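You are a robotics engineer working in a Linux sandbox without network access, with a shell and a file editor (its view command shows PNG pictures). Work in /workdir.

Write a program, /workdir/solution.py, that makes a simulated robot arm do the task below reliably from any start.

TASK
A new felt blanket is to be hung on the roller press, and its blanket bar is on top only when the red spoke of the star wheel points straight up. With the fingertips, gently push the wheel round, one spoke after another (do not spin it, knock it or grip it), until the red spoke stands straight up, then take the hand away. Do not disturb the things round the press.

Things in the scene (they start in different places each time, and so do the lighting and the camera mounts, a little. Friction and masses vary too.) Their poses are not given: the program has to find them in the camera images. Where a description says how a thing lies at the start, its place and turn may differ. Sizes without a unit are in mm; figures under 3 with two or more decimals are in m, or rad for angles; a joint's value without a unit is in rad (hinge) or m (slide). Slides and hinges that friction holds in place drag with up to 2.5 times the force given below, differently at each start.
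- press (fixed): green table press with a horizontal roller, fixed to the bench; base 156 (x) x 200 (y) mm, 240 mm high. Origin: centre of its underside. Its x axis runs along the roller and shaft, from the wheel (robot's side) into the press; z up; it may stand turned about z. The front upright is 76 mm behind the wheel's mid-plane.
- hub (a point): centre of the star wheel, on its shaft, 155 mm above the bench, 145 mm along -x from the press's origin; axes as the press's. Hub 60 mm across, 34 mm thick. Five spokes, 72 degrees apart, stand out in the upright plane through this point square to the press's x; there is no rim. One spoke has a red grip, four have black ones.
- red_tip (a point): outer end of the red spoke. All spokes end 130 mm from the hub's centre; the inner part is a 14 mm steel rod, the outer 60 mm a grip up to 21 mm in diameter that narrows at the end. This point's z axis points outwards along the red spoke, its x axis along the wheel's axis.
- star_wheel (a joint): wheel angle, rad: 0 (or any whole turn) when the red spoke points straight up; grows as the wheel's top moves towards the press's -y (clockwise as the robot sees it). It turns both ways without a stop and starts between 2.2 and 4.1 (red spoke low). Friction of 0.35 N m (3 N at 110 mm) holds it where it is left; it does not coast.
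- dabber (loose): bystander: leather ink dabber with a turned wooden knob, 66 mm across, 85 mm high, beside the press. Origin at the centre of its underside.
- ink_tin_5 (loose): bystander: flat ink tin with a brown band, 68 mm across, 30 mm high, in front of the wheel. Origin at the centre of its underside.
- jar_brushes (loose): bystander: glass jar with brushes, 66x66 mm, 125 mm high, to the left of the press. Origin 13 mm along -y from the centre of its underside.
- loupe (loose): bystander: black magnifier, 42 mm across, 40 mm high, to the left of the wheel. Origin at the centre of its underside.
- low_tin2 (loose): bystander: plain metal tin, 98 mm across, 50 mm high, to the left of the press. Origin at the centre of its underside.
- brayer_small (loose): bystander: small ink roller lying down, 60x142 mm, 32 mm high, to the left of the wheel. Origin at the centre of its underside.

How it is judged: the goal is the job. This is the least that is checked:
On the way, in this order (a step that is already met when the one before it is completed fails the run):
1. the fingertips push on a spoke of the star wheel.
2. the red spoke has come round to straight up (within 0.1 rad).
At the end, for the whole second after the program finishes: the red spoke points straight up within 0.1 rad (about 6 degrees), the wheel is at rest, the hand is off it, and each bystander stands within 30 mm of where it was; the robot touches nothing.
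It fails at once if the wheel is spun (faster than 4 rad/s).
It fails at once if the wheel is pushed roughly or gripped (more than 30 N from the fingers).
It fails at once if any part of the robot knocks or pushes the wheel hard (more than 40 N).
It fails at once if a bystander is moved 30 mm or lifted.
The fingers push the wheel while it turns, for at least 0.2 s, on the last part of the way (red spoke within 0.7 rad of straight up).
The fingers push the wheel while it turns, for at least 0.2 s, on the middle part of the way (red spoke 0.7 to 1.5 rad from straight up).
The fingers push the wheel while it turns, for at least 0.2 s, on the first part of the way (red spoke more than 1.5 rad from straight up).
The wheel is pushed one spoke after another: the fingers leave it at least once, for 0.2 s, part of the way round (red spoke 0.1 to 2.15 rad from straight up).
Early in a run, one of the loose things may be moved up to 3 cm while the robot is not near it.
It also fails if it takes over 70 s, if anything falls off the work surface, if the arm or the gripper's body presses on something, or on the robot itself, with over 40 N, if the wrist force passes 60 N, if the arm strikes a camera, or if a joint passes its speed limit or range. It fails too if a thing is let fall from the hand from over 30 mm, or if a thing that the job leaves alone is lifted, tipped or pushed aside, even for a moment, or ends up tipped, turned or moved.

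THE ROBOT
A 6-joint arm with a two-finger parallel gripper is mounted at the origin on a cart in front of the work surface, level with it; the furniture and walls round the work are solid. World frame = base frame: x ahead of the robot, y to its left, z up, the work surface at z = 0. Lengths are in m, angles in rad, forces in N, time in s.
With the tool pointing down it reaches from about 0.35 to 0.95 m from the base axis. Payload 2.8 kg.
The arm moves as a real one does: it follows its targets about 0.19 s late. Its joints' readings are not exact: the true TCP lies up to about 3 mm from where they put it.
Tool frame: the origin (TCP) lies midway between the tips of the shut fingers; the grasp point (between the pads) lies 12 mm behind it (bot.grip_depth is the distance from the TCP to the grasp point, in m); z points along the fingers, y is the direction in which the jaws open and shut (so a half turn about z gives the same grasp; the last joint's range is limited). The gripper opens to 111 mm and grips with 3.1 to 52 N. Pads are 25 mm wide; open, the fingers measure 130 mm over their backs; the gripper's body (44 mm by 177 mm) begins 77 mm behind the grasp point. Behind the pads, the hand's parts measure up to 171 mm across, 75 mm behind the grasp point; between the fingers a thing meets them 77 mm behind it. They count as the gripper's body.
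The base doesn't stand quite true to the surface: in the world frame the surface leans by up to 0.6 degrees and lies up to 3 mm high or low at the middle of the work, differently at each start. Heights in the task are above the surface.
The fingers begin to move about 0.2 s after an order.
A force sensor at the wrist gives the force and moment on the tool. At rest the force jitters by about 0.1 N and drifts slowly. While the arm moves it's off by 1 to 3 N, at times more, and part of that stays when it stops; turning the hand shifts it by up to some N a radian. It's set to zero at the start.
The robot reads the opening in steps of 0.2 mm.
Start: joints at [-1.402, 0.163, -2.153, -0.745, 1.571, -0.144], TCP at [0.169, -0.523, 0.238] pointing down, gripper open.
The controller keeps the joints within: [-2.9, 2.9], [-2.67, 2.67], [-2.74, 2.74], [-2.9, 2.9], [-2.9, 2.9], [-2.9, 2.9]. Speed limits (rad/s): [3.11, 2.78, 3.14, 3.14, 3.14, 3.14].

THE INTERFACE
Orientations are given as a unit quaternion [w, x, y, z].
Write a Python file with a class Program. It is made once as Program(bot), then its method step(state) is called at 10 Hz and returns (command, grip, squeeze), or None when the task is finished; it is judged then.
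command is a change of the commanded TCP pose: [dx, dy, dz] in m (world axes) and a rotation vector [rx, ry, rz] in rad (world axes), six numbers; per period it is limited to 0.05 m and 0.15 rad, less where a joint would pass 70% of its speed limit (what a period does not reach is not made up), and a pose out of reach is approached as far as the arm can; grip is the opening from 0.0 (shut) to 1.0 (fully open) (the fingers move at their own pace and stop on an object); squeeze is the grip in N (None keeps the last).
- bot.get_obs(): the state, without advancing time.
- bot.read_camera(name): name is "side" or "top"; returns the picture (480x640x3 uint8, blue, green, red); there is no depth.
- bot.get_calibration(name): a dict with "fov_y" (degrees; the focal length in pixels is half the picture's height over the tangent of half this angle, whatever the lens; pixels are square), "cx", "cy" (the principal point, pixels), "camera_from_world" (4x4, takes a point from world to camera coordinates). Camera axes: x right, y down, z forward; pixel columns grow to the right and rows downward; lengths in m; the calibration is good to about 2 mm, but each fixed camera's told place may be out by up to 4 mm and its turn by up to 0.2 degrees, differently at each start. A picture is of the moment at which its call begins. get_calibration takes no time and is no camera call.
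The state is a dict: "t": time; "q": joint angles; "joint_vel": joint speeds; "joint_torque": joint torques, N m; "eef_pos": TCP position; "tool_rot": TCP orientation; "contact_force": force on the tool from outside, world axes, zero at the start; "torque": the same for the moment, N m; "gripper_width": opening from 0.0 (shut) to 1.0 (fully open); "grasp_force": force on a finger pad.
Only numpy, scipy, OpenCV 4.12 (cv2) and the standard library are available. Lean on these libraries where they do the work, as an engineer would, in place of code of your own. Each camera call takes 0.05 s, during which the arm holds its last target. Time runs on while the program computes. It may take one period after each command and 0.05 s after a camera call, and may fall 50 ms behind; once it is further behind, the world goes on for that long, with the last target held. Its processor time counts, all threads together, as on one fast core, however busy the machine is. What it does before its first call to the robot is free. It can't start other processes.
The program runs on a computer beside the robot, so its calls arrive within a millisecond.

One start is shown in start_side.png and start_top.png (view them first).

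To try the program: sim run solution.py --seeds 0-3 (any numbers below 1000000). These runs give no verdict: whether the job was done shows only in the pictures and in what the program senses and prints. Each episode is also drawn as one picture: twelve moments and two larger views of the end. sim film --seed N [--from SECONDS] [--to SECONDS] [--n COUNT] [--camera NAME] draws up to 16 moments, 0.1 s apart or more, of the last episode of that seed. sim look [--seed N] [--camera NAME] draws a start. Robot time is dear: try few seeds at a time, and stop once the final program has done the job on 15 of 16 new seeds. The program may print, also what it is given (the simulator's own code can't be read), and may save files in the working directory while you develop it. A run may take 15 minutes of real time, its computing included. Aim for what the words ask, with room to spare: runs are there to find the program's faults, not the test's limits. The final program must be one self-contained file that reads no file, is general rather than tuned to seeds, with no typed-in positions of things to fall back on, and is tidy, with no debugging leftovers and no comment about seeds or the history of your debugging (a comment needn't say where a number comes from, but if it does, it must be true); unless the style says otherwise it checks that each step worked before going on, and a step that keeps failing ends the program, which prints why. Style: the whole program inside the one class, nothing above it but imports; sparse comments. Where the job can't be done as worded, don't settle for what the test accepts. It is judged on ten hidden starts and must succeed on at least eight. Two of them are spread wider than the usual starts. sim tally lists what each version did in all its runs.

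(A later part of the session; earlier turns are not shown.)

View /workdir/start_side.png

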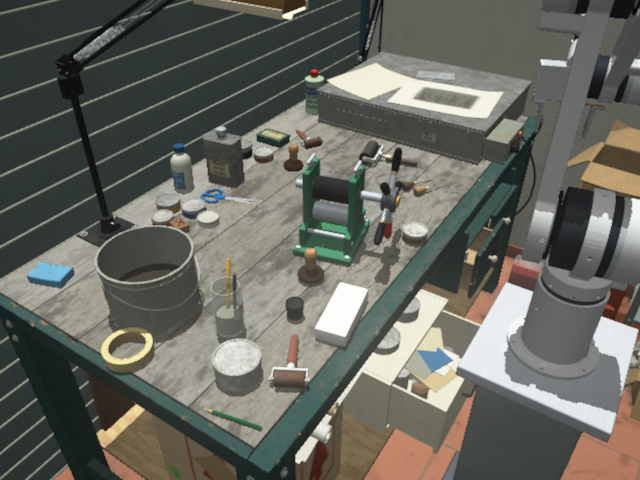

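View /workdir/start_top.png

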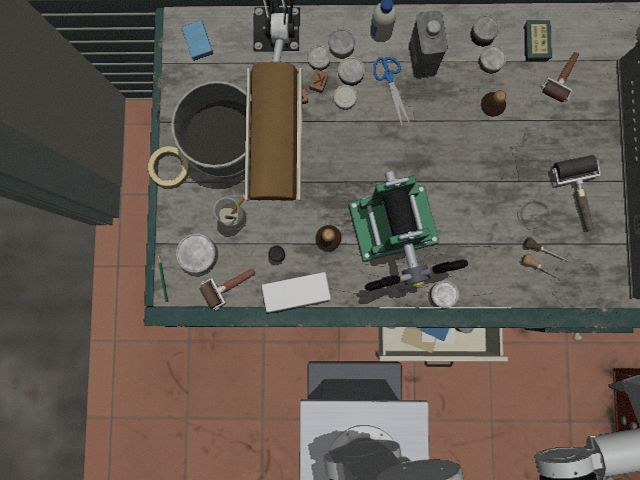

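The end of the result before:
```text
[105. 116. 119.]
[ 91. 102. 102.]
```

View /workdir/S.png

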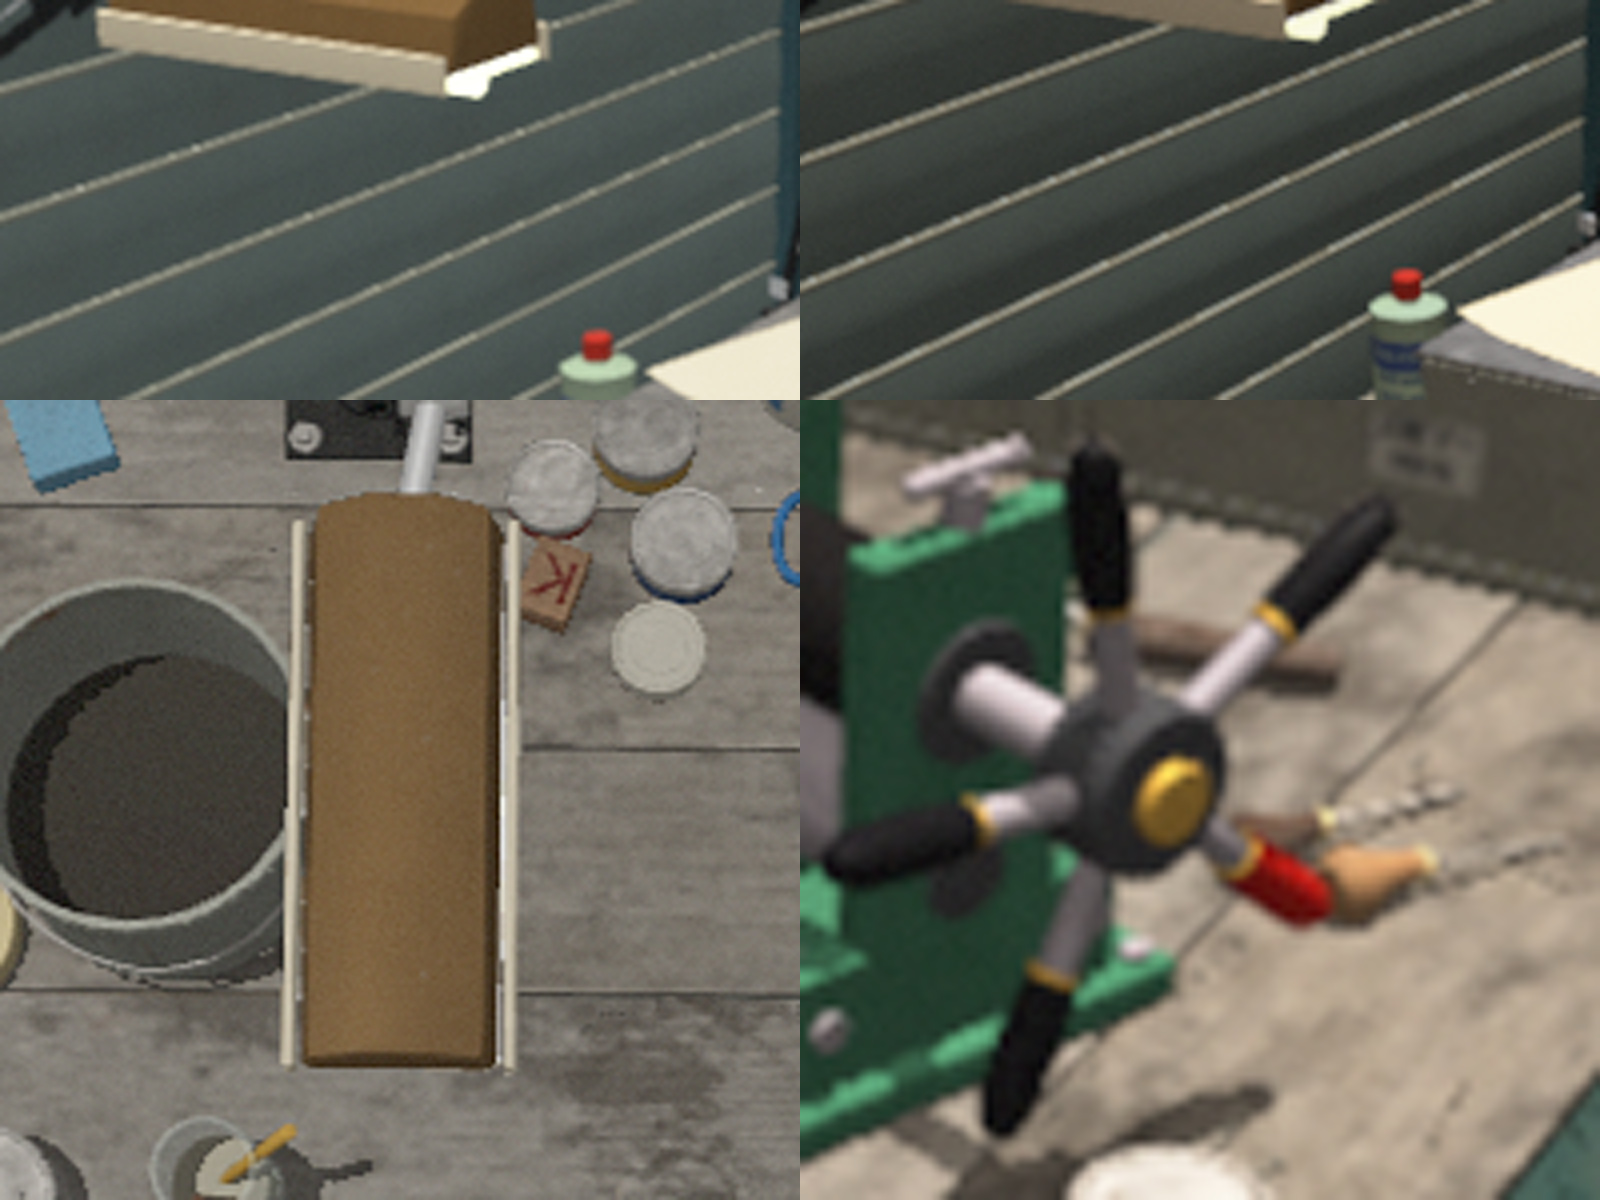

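```bash
cd /workdir; cat > solution.py <<'E'
import cv2
import numpy as np
from scipy.ndimage import map_coordinates
from scipy.optimize import minimize
from scipy.spatial.transform import Rotation


class Program:
    """Turns the star wheel with the shut fingertips, looking at it again after every stroke."""

    CAMERAS = ("top", "side")
    DT = 0.1

    BASE_HALF = (0.078, 0.100)
    BASE_TOP = 0.012
    HUB_OFFSET = 0.145
    HUB_HEIGHT = 0.155
    PITCH = 2 * np.pi / 5
    GRIP_STATIONS = np.array([0.076, 0.084, 0.092, 0.100, 0.108, 0.116, 0.123])
    GRIP_RADII = np.array([0.0095, 0.0102, 0.0105, 0.0105, 0.0102, 0.0092, 0.0072])
    MIN_CONTRAST = 0.25

    PUSH_RADIUS = 0.102
    CLEAR_RADIUS = 0.165
    GRIP_RADIUS = 0.0105
    TIP_HALF = 0.007
    GAP = 0.2
    STROKE_FROM = -0.66
    STROKE_TO = 0.76
    TURN_RATE = 0.5
    TOLERANCE = 0.035
    SQUEEZE = 15.0
    PUSH_LIMIT = 20.0
    TOUCH_LIMIT = 8.0
    LAST_START = 56.0

    class Failure(Exception):
        pass

    def __init__(self, bot):
        self.bot = bot
        self.state = bot.get_obs()
        self.pos = np.array(self.state["eef_pos"])
        self.rot = Rotation.from_quat(np.roll(self.state["tool_rot"], -1))
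        self.calibration = {name: bot.get_calibration(name) for name in self.CAMERAS}
        self.script = self.run()

    def step(self, state):
        self.state = state
        try:
            command = next(self.script, None)
        except self.Failure as failure:
            print(f"Stopped: {failure}")
            return None
        return None if command is None else (command, 0.0, self.SQUEEZE)

    # Task

    def run(self):
        angle = self.find_wheel()
        lag = {1: 0.0, -1: 0.0}
        misses = 0
        while abs(angle) > self.TOLERANCE:
            if self.state["t"] > self.LAST_START:
                raise self.Failure(f"out of time with the red spoke {angle:.3f} rad from upright")
            sense = -1 if angle > 0 else 1
            # Angles of a stroke are counted from upright in the direction of travel.
            start = (sense * angle - self.STROKE_FROM) % self.PITCH + self.STROKE_FROM
            travel = min(abs(angle), self.STROKE_TO - start)
            finished = yield from self.stroke(sense, start, start + travel + lag[sense])
            before, angle = angle, self.track_wheel()
            turned = sense * self.wrap(angle - before)
            print(f"t={self.state['t']:.1f} s: turned {turned:.3f} of {travel:.3f} rad, red spoke at {angle:.3f}")
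            if finished and abs(travel - turned) < 0.15:
                lag[sense] += travel - turned
            else:
                misses += 1
                if misses == 3:
                    raise self.Failure("three strokes were blocked or did not turn the wheel as planned")
        print(f"Done: the red spoke is {angle:.3f} rad from upright")

    def stroke(self, sense, start, end):
        """Push one spoke from start to end and withdraw; False if a force limit cut it short."""
        behind = start - self.GAP
        outside = self.finger_pose(sense, behind, self.CLEAR_RADIUS, start)
        yield from self.travel(*outside)
        yield from self.hold(3)
        rest = np.array(self.state["contact_force"])
        finished = yield from self.move(*self.finger_pose(sense, behind, self.PUSH_RADIUS, start),
                                        speed=0.08, guard=(rest, self.TOUCH_LIMIT))
        if finished:
            spoke = behind
            self.peak = 0
            while finished and spoke < end:
                near_ends = spoke < start + 0.08 or spoke > end - 0.05
                spoke = min(end, spoke + self.TURN_RATE * self.DT * (0.5 if near_ends else 1.0))
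                yield self.command(*self.finger_pose(sense, spoke, self.PUSH_RADIUS, max(spoke, start)))
                finished = self.load(rest) < self.PUSH_LIMIT
                self.peak = max(self.peak, self.load(rest))
                print("   ", round(spoke - start, 2), np.round(self.frame.inv().apply(self.state["contact_force"] - rest), 1), np.round(self.state["q"], 2))
            if finished:
                yield from self.hold(4)
            lean = max(spoke, start)
            behind = max(behind, spoke - (self.GAP if finished else 2 * self.GAP))
            yield from self.move(*self.finger_pose(sense, behind, self.PUSH_RADIUS, lean), speed=0.08)
            outside = self.finger_pose(sense, behind, self.CLEAR_RADIUS, lean)
        yield from self.move(*outside, speed=0.15)
        yield from self.travel(*self.viewing_pose())
        yield from self.hold(3)
        return finished

    # Motion

    def finger_pose(self, sense, angle, radius, lean):
        """Pose with the fingertip's edge against a spoke at angle; the hand leans to suit a spoke at lean."""
        spoke = self.frame * Rotation.from_rotvec([sense * angle, 0, 0])
        hand = self.frame * Rotation.from_rotvec([sense * (min(lean, 0.5 * lean) - 0.08), 0, 0])
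        pos = self.hub + spoke.apply([0, sense * self.GRIP_RADIUS, radius]) + hand.apply([0, sense * self.TIP_HALF, 0])
        return pos, hand * Rotation.from_rotvec([np.pi, 0, 0])

    def viewing_pose(self):
        """To the right of the wheel, where the arm hides it from neither camera."""
        reach = np.hypot(*self.hub[:2])
        bearing = np.arctan2(self.hub[1], self.hub[0]) - 0.23 / reach
        reach = max(reach - 0.05, 0.43)
        pos = np.array([reach * np.cos(bearing), reach * np.sin(bearing), self.HUB_HEIGHT + self.CLEAR_RADIUS])
        return pos, self.frame * Rotation.from_rotvec([np.pi, 0, 0])

    def travel(self, pos, rot):
        """Move to a pose along an arch that passes over the spokes."""
        guard = (np.array(self.state["contact_force"]), self.PUSH_LIMIT)
        level = self.HUB_HEIGHT + self.CLEAR_RADIUS + 0.01
        if not (yield from self.move(pos, rot, speed=0.25, over=level, guard=guard)):
            raise self.Failure("the hand met an obstacle on its way to or from the wheel")

    def move(self, pos, rot, speed, over=None, guard=None):
        """Smooth move; False if the force departs from guard[0] by more than guard[1]."""
        origin, attitude = self.pos, self.rot
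        turn = (rot * attitude.inv()).as_rotvec()
        duration = 1.5 * max(np.linalg.norm(pos - origin) / speed, np.linalg.norm(turn) / 0.9, 0.2)
        for u in np.linspace(0, 1, int(np.ceil(duration / self.DT)) + 1)[1:]:
            s = u * u * (3 - 2 * u)
            point = origin + s * (pos - origin)
            if over is not None:
                point[2] += max(over - point[2], 0) * np.sin(np.pi / 2 * min(1, 3 * u, 3 - 3 * u)) ** 2
            yield self.command(point, Rotation.from_rotvec(s * turn) * attitude)
            if guard is not None and self.load(guard[0]) > guard[1]:
                return False
        return True

    def hold(self, periods):
        for _ in range(periods):
            yield np.zeros(6)

    def command(self, pos, rot):
        change = np.r_[pos - self.pos, (rot * self.rot.inv()).as_rotvec()]
        self.pos, self.rot = pos, rot
        return change

    def load(self, rest):
        return np.linalg.norm(self.state["contact_force"] - rest)

    # Vision
    # A wheel fit is [hub x, y as the top camera sees it, hub x, y as the side camera does, yaw, angle];
    # the two hub places absorb the cameras' calibration errors.

    def find_wheel(self):
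        self.take_pictures()
        x, y, yaw = self.find_press()
        hub = np.array([x, y]) - self.HUB_OFFSET * np.array([np.cos(yaw), np.sin(yaw)])
        shifts = np.arange(-0.009, 0.01, 0.003)
        grid = self.grid(hub[0] + shifts, hub[1] + shifts, [yaw], np.arange(0, self.PITCH, 0.03))
        top, side = (self.wheel_score(name, grid).reshape(len(shifts) ** 2, -1) for name in self.CAMERAS)
        best = np.argmax(top.max(0) + side.max(0))
        grid = grid.reshape(*top.shape, 4)[:, best]
        return self.fit_wheel(np.r_[grid[top[:, best].argmax(), :2], grid[side[:, best].argmax()]])

    def track_wheel(self):
        self.take_pictures()
        fits = self.grid(*self.fit[:5, None], np.arange(0, self.PITCH, 0.02))
        return self.fit_wheel(fits[np.argmax(self.fit_score(fits))])

    def fit_wheel(self, guess):
        """Refine the wheel's pose and return the red spoke's angle."""
        scale = np.array([0.002, 0.002, 0.002, 0.002, 0.02, 0.02])
        result = minimize(lambda v: -self.fit_score((guess + v * scale)[None])[0], np.zeros(6), method="Nelder-Mead",
                          options=dict(initial_simplex=np.eye(7, 6), xatol=0.05, fatol=1e-3, maxfev=400))
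        self.contrast = -result.fun
        if -result.fun < self.MIN_CONTRAST:
            raise self.Failure("the star wheel cannot be made out in the pictures")
        self.fit = guess + result.x * scale
        self.hub = self.triangulate_hub()
        self.frame = Rotation.from_rotvec([0, 0, self.fit[4]])
        return self.wrap(self.fit[5] + self.PITCH * self.red_spoke())

    def take_pictures(self):
        self.maps = {}
        for name in self.CAMERAS:
            picture = cv2.GaussianBlur(self.bot.read_camera(name).astype(np.float32), (0, 0), 0.6)
            blue, green, red = cv2.split(picture + 4)
            # Both the black and the red grips are dark in the green channel.
            shade = green / np.median(green[160:320, 240:480])
            self.maps[name] = {
                "dark": np.clip((0.85 - shade) / 0.7, 0, 1),
                "red": np.clip((red / np.maximum(green, blue) - 1.6) / 1.2, 0, 1),
                "green": np.clip((green / np.maximum(red, blue) - 1.1) / 0.1, 0, 1),
            }

    def find_press(self):
        """x, y and yaw of the press, from the outline of its green base in the top picture."""
        green = self.maps["top"]["green"]
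        mask = cv2.morphologyEx((green > 0.5).astype(np.uint8), cv2.MORPH_OPEN, np.ones((3, 3)))
        mask = cv2.morphologyEx(mask, cv2.MORPH_CLOSE, np.ones((11, 11)))
        count, _, stats, centres = cv2.connectedComponentsWithStats(mask)
        if count < 2 or stats[1:, cv2.CC_STAT_AREA].max() < 800:
            raise self.Failure("the green press is not in the top picture")
        eye, ray = self.ray("top", centres[1 + np.argmax(stats[1:, cv2.CC_STAT_AREA])])
        best = np.r_[(eye + ray * (0.05 - eye[2]) / ray[2])[:2], 0.0]

        along = np.linspace(-0.95, 0.95, 12)
        edge = np.array([p for s in (-1, 1) for a in along for p in ((s, a), (a, s))])
        outward = np.trunc(edge)
        for span, yaw_span, steps, band in ((0.036, 1.0, (13, 34), 0.007), (0.006, 0.06, (9, 13), 0.003)):
            shifts = np.linspace(-span, span, steps[0])
            poses = self.grid(best[0] + shifts, best[1] + shifts, best[2] + np.linspace(-yaw_span, yaw_span, steps[1]))
            score = 0
            for sign in (-1, 1):
                local = np.c_[edge * self.BASE_HALF + sign * band * outward, np.full(len(edge), self.BASE_TOP)]
                pixels, _ = self.project("top", self.place(poses, local[None]))
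                score = score - sign * self.sample(green, pixels).mean(1)
            best = poses[np.argmax(score)]
        return best

    def fit_score(self, fits):
        return (self.wheel_score("top", fits[:, [0, 1, 4, 5]]) + self.wheel_score("side", fits[:, 2:])) / 2

    def wheel_score(self, name, poses):
        """Mean contrast across the grips' outlines, for rows of hub x, y, yaw and angle."""
        centres, scale = self.project(name, self.grip_points(poses))
        axis = centres[:, :, -1:] - centres[:, :, :1]
        axis /= np.linalg.norm(axis, axis=-1, keepdims=True) + 1e-9
        across = np.broadcast_to(axis[..., ::-1] * [1, -1], centres.shape)
        normals = np.concatenate([across, -across, axis, axis], axis=2)
        stations = np.r_[np.tile(np.arange(len(self.GRIP_STATIONS)), 2), -1, -1]
        outline = centres[:, :, stations] + normals * (scale * self.GRIP_RADII)[:, :, stations, None]
        dark = self.maps[name]["dark"]
        return (self.sample(dark, outline - 1.2 * normals) - self.sample(dark, outline + 1.2 * normals)).mean((1, 2))

    def red_spoke(self):
        """Index of the red spoke. A hidden grip, showing neither colour, outranks the black ones."""
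        evidence = np.zeros(5)
        for name, columns in zip(self.CAMERAS, ([0, 1, 4, 5], [2, 3, 4, 5])):
            pixels, scale = self.project(name, self.grip_points(self.fit[None, columns])[0])
            pixels, scale = pixels.reshape(-1, 2), scale.ravel()
            owner = np.repeat(np.arange(5), len(self.GRIP_STATIONS))
            overlap = np.linalg.norm(pixels[:, None] - pixels, axis=-1) < scale * self.GRIP_RADIUS + 1
            hidden = (overlap & (scale > scale[:, None]) & (owner != owner[:, None])).any(1)
            red, dark = (self.sample(self.maps[name][kind], pixels) for kind in ("red", "dark"))
            evidence += np.bincount(owner, ~hidden * (3 * red - (dark > 0.7) * (1 - red)))
        self.evidence = evidence
        return np.argmax(evidence)

    def triangulate_hub(self):
        """Least-squares meeting point of both cameras' rays and the hub's known height."""
        rows, values = [np.array([[0, 0, 1.5]])], [[1.5 * self.HUB_HEIGHT]]
        for name, place in zip(self.CAMERAS, self.fit[:4].reshape(2, 2)):
            eye, ray = self.ray(name, self.project(name, np.r_[place, self.HUB_HEIGHT])[0])
            rows.append(np.eye(3) - np.outer(ray, ray))
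            values.append(rows[-1] @ eye)
        return np.linalg.lstsq(np.vstack(rows), np.concatenate(values), rcond=None)[0]

    def grip_points(self, poses):
        """World points along the grips' axes, indexed by pose, spoke and station."""
        angles = poses[:, 3, None, None] + self.PITCH * np.arange(5)[:, None]
        y, z = -np.sin(angles) * self.GRIP_STATIONS, np.cos(angles) * self.GRIP_STATIONS
        local = np.stack([np.zeros_like(y), y, z + self.HUB_HEIGHT], axis=-1)
        return self.place(poses, local.reshape(len(poses), -1, 3)).reshape(local.shape)

    @staticmethod
    def place(poses, local):
        """World points of local ones, for each row of x, y and yaw."""
        turns = Rotation.from_rotvec(np.outer(poses[:, 2], [0, 0, 1])).as_matrix()
        return local @ turns.transpose(0, 2, 1) + (poses[:, :3] * [1, 1, 0])[:, None]

    def camera(self, name):
        calibration = self.calibration[name]
        focal = 240 / np.tan(np.radians(calibration["fov_y"]) / 2)
        pose = np.asarray(calibration["camera_from_world"])
        return pose[:3, :3], pose[:3, 3], focal, np.array([calibration["cx"], calibration["cy"]])

    def project(self, name, points):
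        """Pixels of world points, and the pixels per metre at each."""
        turn, shift, focal, centre = self.camera(name)
        seen = points @ turn.T + shift
        scale = focal / seen[..., 2]
        return seen[..., :2] * scale[..., None] + centre, scale

    def ray(self, name, pixel):
        turn, shift, focal, centre = self.camera(name)
        direction = turn.T @ np.r_[pixel - centre, focal]
        return -turn.T @ shift, direction / np.linalg.norm(direction)

    @staticmethod
    def sample(image, pixels):
        return map_coordinates(image, [pixels[..., 1], pixels[..., 0]], order=1, mode="nearest")

    @staticmethod
    def grid(*axes):
        return np.stack(np.meshgrid(*axes, indexing="ij"), axis=-1).reshape(-1, len(axes))

    @staticmethod
    def wrap(angle):
        return (angle + np.pi) % (2 * np.pi) - np.pi
E
cat > off.py <<'E'
import pickle,glob,cv2,numpy as np,time,sys
from solution import Program
np.set_printoptions(precision=3,suppress=True,linewidth=200)
class B:
    def __init__(s,d):s.d=d
    def get_obs(s):return s.d['obs']
    def get_calibration(s,n):return s.d[n][1]
    def read_camera(s,n):return s.d[n][0]
def tile(p,d,k=3):
    o=[]
    for n,c in(('top',[0,1,4,5]),('side',[2,3,4,5])):
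        u=p.project(n,p.hub)[0].astype(int)-80;Z=cv2.resize(d[n][0][u[1]:u[1]+160,u[0]:u[0]+160],None,fx=k,fy=k,interpolation=cv2.INTER_CUBIC)
        px,sc=p.project(n,p.grip_points(p.fit[None,c])[0]);r=p.red_spoke()
        for i in range(5):
            for j in(0,3,6):cv2.circle(Z,tuple(((px[i,j]-u+.5)*k*16).astype(int)),int(sc[i,j]*p.GRIP_RADII[j]*k*16),(255,0,255) if i==r else(255,255,0),1,16,4)
        o.append(Z)
    return np.hstack(o)
if __name__=='__main__':
  T=[]
  for f in sorted(glob.glob(sys.argv[1])):
    d=pickle.load(open(f,'rb'));p=Program(B(d));t=time.process_time();a=p.find_wheel();t=time.process_time()-t
    x,y,w=p.find_press()
    print(f[5:9],'%.2fs ang %.3f c %.2f'%(t,a,p.contrast),p.hub,p.fit,np.array([x-.145*np.cos(w),y-.145*np.sin(w),w])-p.fit[[0,1,4]],p.evidence.round(0));T.append(tile(p,d))
  cv2.imwrite('S.png',np.vstack([np.hstack(T[i:i+2]) for i in range(0,min(8,len(T)-1),2)]))
  p=Program(B(pickle.load(open(sorted(glob.glob('data/g*'))[3],'rb'))))
  for a,b in(((271.7,23),(251.7,206)),((185,11),(254,70))):
    (e1,r1),(e2,r2)=p.ray('side',np.array(a)),p.ray('top',np.array(b));s=np.linalg.lstsq(np.c_[r1,-r2],e2-e1)[0];print('lamp',e1+r1*s[0],e2+r2*s[1])
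E
python3 off.py 'data/g*'
```

View /workdir/S.png

```text
g0_4 0.57s ang 2.805 c 0.47 [ 0.546 -0.253  0.156] [ 0.546 -0.252  0.548 -0.259  0.414  0.292] [-0.     0.001  0.001] [-14.  -4.   0. -10. -14.]
g1_2 0.54s ang 2.385 c 0.53 [ 0.541 -0.189  0.155] [ 0.54  -0.189  0.541 -0.19  -0.073  1.128] [ 0.002 -0.001  0.002] [ -8.  30. -13. -10. -11.]
g2_5 0.38s ang -2.949 c 0.52 [ 0.516 -0.203  0.153] [ 0.515 -0.206  0.512 -0.189  0.12   0.821] [0.001 0.001 0.001] [ -5.  -3.  23.  -6. -11.]
g3_8 0.47s ang -2.551 c 0.52 [ 0.487 -0.248  0.153] [ 0.488 -0.25   0.481 -0.236  0.009  1.219] [0.001 0.001 0.002] [ -9.  -5.  21. -14. -14.]
g4_3 0.44s ang 2.305 c 0.54 [ 0.503 -0.207  0.155] [ 0.503 -0.208  0.503 -0.204 -0.368  1.048] [-0.     0.002  0.005] [-12.  34. -12. -10. -14.]
Traceback (most recent call last):
  File "/workdir/off.py", line 21, in <module>
    d=pickle.load(open(f,'rb'));p=Program(B(d));t=time.process_time();a=p.find_wheel();t=time.process_time()-t
                                                                        ~~~~~~~~~~~~^^
  File "/workdir/solution.py", line 176, in find_wheel
    return self.fit_wheel(np.r_[grid[top[:, best].argmax(), :2], grid[side[:, best].argmax()]])
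           ~~~~~~~~~~~~~~^^^^^^^^^^^^^^^^^^^^^^^^^^^^^^^^^^^^^^^^^^^^^^^^^^^^^^^^^^^^^^^^^^^^^^
  File "/workdir/solution.py", line 190, in fit_wheel
    raise self.Failure("the star wheel cannot be made out in the pictures")
solution.Program.Failure: the star wheel cannot be made out in the pictures
```

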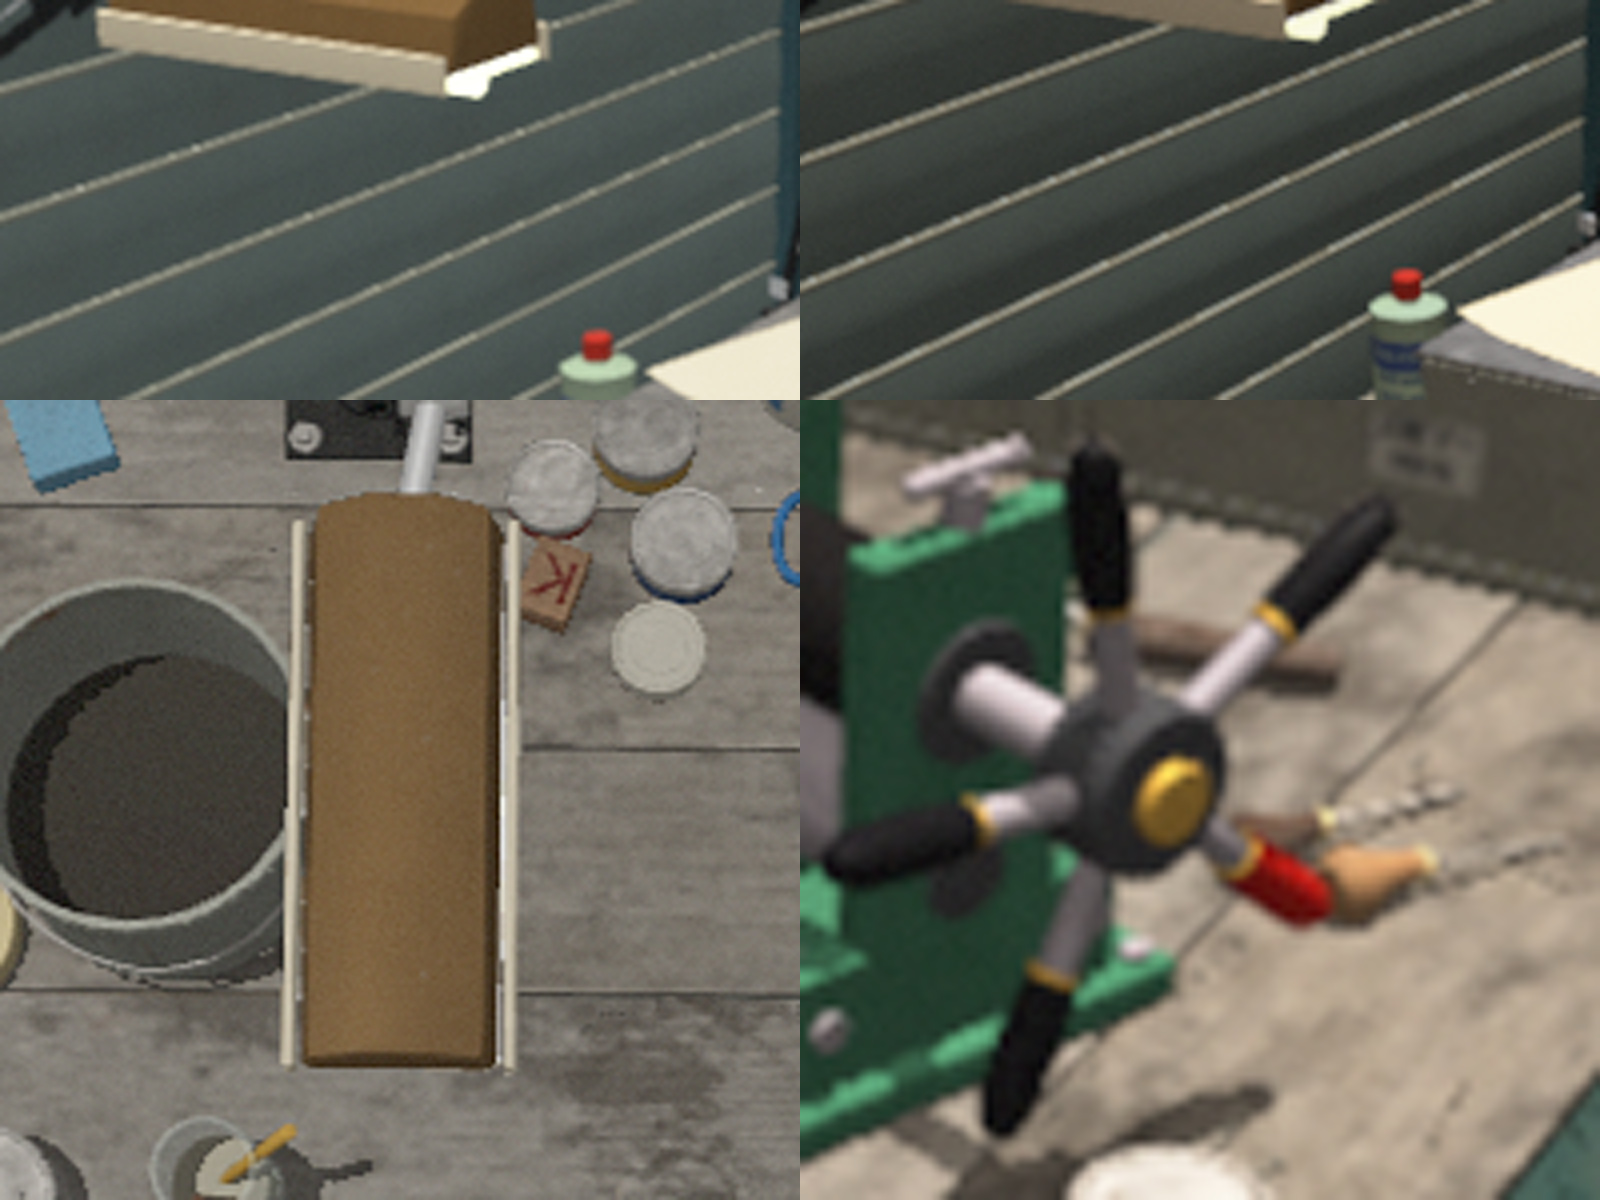

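```bash
cd /workdir; cat > gm.py <<'E'
from off import *
T=[]
for f in sorted(glob.glob('data/g*')):
    d=pickle.load(open(f,'rb'));p=Program(B(d));p.take_pictures();print(p.find_press());T.append((p.maps['top']['green']*255).astype('u1'))
    I=d['top'][0];g=p.maps['top']['green']>.5;u=p.project('top',np.r_[p.find_press()[:2],0])[0].astype(int);s=np.s_[u[1]-50:u[1]+50,u[0]-50:u[0]+50];print(np.median(I[s][g[s]],0),np.median(I[160:320,240:480].reshape(-1,3),0))
cv2.imwrite('S.png',np.vstack([np.hstack(T[2:5]),np.hstack(T[5:])]))
E
python3 gm.py
```

View /workdir/S.png

```text
[ 0.679 -0.192  0.415]
[57. 76. 48.] [ 99. 112. 120.]
[ 0.687 -0.2   -0.071]
[ 96. 119.  73.] [108. 117. 120.]
[ 0.66  -0.187  0.121]
[57. 73. 46.] [104.  115.5 122. ]
[ 0.634 -0.247  0.01 ]
[ 85. 110.  66.] [107. 116. 122.]
[ 0.638 -0.258 -0.363]
[67. 88. 54.] [112. 124. 132.]
[ 0.665 -0.183  0.425]
[81. 99. 63.] [102. 110. 112.]
[ 0.678 -0.134 -0.263]
[100. 127.  79.] [117. 129. 132.]
[ 0.614 -0.059  0.02 ]
[79. 98. 59.] [ 97. 108. 110.]
```

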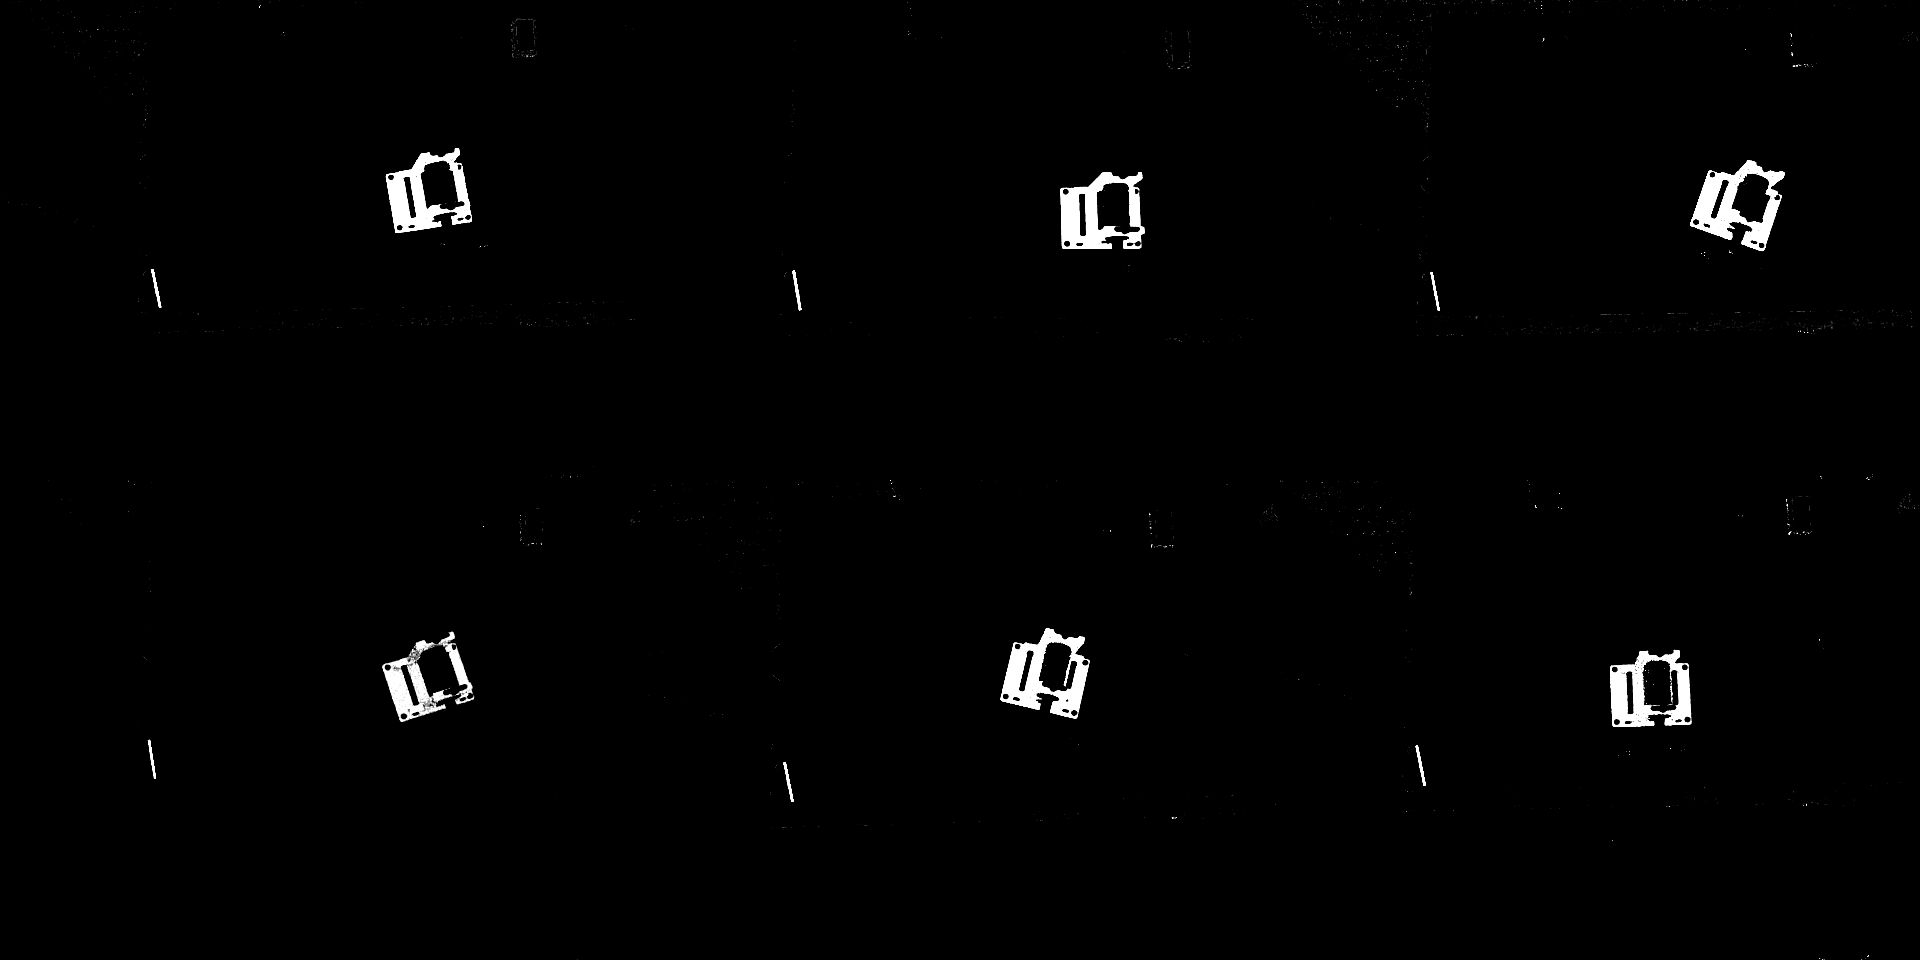

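```bash
cd /workdir; python3 - <<'E'
s=open('solution.py').read()
s=s.replace('''            blue, green, red = cv2.split(picture + 4)
            # Both the black and the red grips are dark in the green channel.
            shade = green / np.median(green[160:320, 240:480])
            self.maps[name] = {
                "dark": np.clip((0.85 - shade) / 0.7, 0, 1),
                "red": np.clip((red / np.maximum(green, blue) - 1.6) / 1.2, 0, 1),
                "green": np.clip((green / np.maximum(red, blue) - 1.1) / 0.1, 0, 1),
            }
''','''            bench = np.median(picture[160:320:4, 240:480:4], axis=(0, 1))
            blue, green, red = cv2.split(picture / bench + 0.04)
            # Both the black and the red grips are dark in the green channel.
            self.maps[name] = {
                "dark": np.clip((0.85 - green) / 0.7, 0, 1),
                "red": np.clip((red / np.maximum(green, blue) - 1.5) / 1.0, 0, 1),
                "green": np.clip(np.minimum((green / red - 1.15) / 0.15, (green / blue - 1.0) / 0.06), 0, 1),
            }
''')
s=s.replace("((0.036, 1.0, (13, 34), 0.007), (0.006, 0.06, (9, 13), 0.003))","((0.048, 1.0, (17, 41), 0.007), (0.01, 0.12, (11, 17), 0.003))")
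s=s.replace("shifts = np.arange(-0.009, 0.01, 0.003)","shifts = np.linspace(-0.018, 0.018, 11)").replace("self.PITCH, 0.03))","self.PITCH, 0.04))")
open('solution.py','w').write(s)
E
python3 gm.py; cp S.png T.png; python3 off.py 'data/g*'
```

View /workdir/T.png

View /workdir/S.png

```text
[ 0.678 -0.193  0.42 ]
[57. 75. 48.] [ 99. 112. 120.]
[ 0.687 -0.201 -0.07 ]
[ 95. 117.  73.] [108. 117. 120.]
[ 0.66  -0.187  0.13 ]
[57. 72. 47.] [104.  115.5 122. ]
[ 0.635 -0.247  0.   ]
[ 85. 110.  66.] [107. 116. 122.]
[ 0.638 -0.258 -0.365]
[67. 88. 54.] [112. 124. 132.]
[ 0.659 -0.19   0.315]
[76. 93. 60.] [102. 110. 112.]
[ 0.678 -0.135 -0.265]
[100. 127.  79.] [117. 129. 132.]
[ 0.614 -0.058  0.015]
[79. 98. 59.] [ 97. 108. 110.]
g0_4 0.55s ang 2.805 c 0.47 [ 0.546 -0.253  0.156] [ 0.547 -0.252  0.548 -0.258  0.415  0.292] [-0.001 -0.001  0.005] [-14.  -2.   0. -10. -14.]
g1_2 0.87s ang 2.385 c 0.52 [ 0.541 -0.189  0.155] [ 0.54  -0.189  0.541 -0.19  -0.072  1.128] [ 0.002 -0.002  0.002] [ -5.  30. -12. -10. -11.]
g2_5 0.60s ang -2.949 c 0.51 [ 0.516 -0.203  0.153] [ 0.515 -0.206  0.512 -0.189  0.12   0.821] [0.001 0.    0.01 ] [ -5.  -3.  23.  -6. -11.]
g3_8 0.56s ang -2.550 c 0.52 [ 0.487 -0.248  0.153] [ 0.488 -0.25   0.481 -0.236  0.009  1.22 ] [ 0.001  0.003 -0.009] [ -7.  -4.  21. -13. -14.]
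g4_3 0.60s ang 2.304 c 0.54 [ 0.503 -0.207  0.155] [ 0.503 -0.208  0.503 -0.204 -0.369  1.047] [-0.001  0.002  0.004] [-11.  34. -12. -10. -14.]
g5_5 0.62s ang -2.221 c 0.47 [ 0.522 -0.235  0.155] [ 0.522 -0.235  0.522 -0.236  0.323  0.293] [-0.002  0.    -0.008] [-10.  -3.   0.  27.  -7.]
g6_6 0.56s ang -2.946 c 0.50 [ 0.542 -0.095  0.155] [ 0.54  -0.096  0.545 -0.095 -0.27   0.824] [-0.001 -0.001  0.005] [ -7. -10.  25.  -4. -13.]
g7_5 0.52s ang 2.768 c 0.48 [ 0.467 -0.063  0.155] [ 0.466 -0.063  0.467 -0.061  0.022  0.255] [ 0.002  0.004 -0.007] [-6. -1. 11.  0. -6.]
lamp [0.54  0.193 0.639] [0.546 0.197 0.64 ]
lamp [0.739 0.192 0.636] [0.746 0.197 0.64 ]
```

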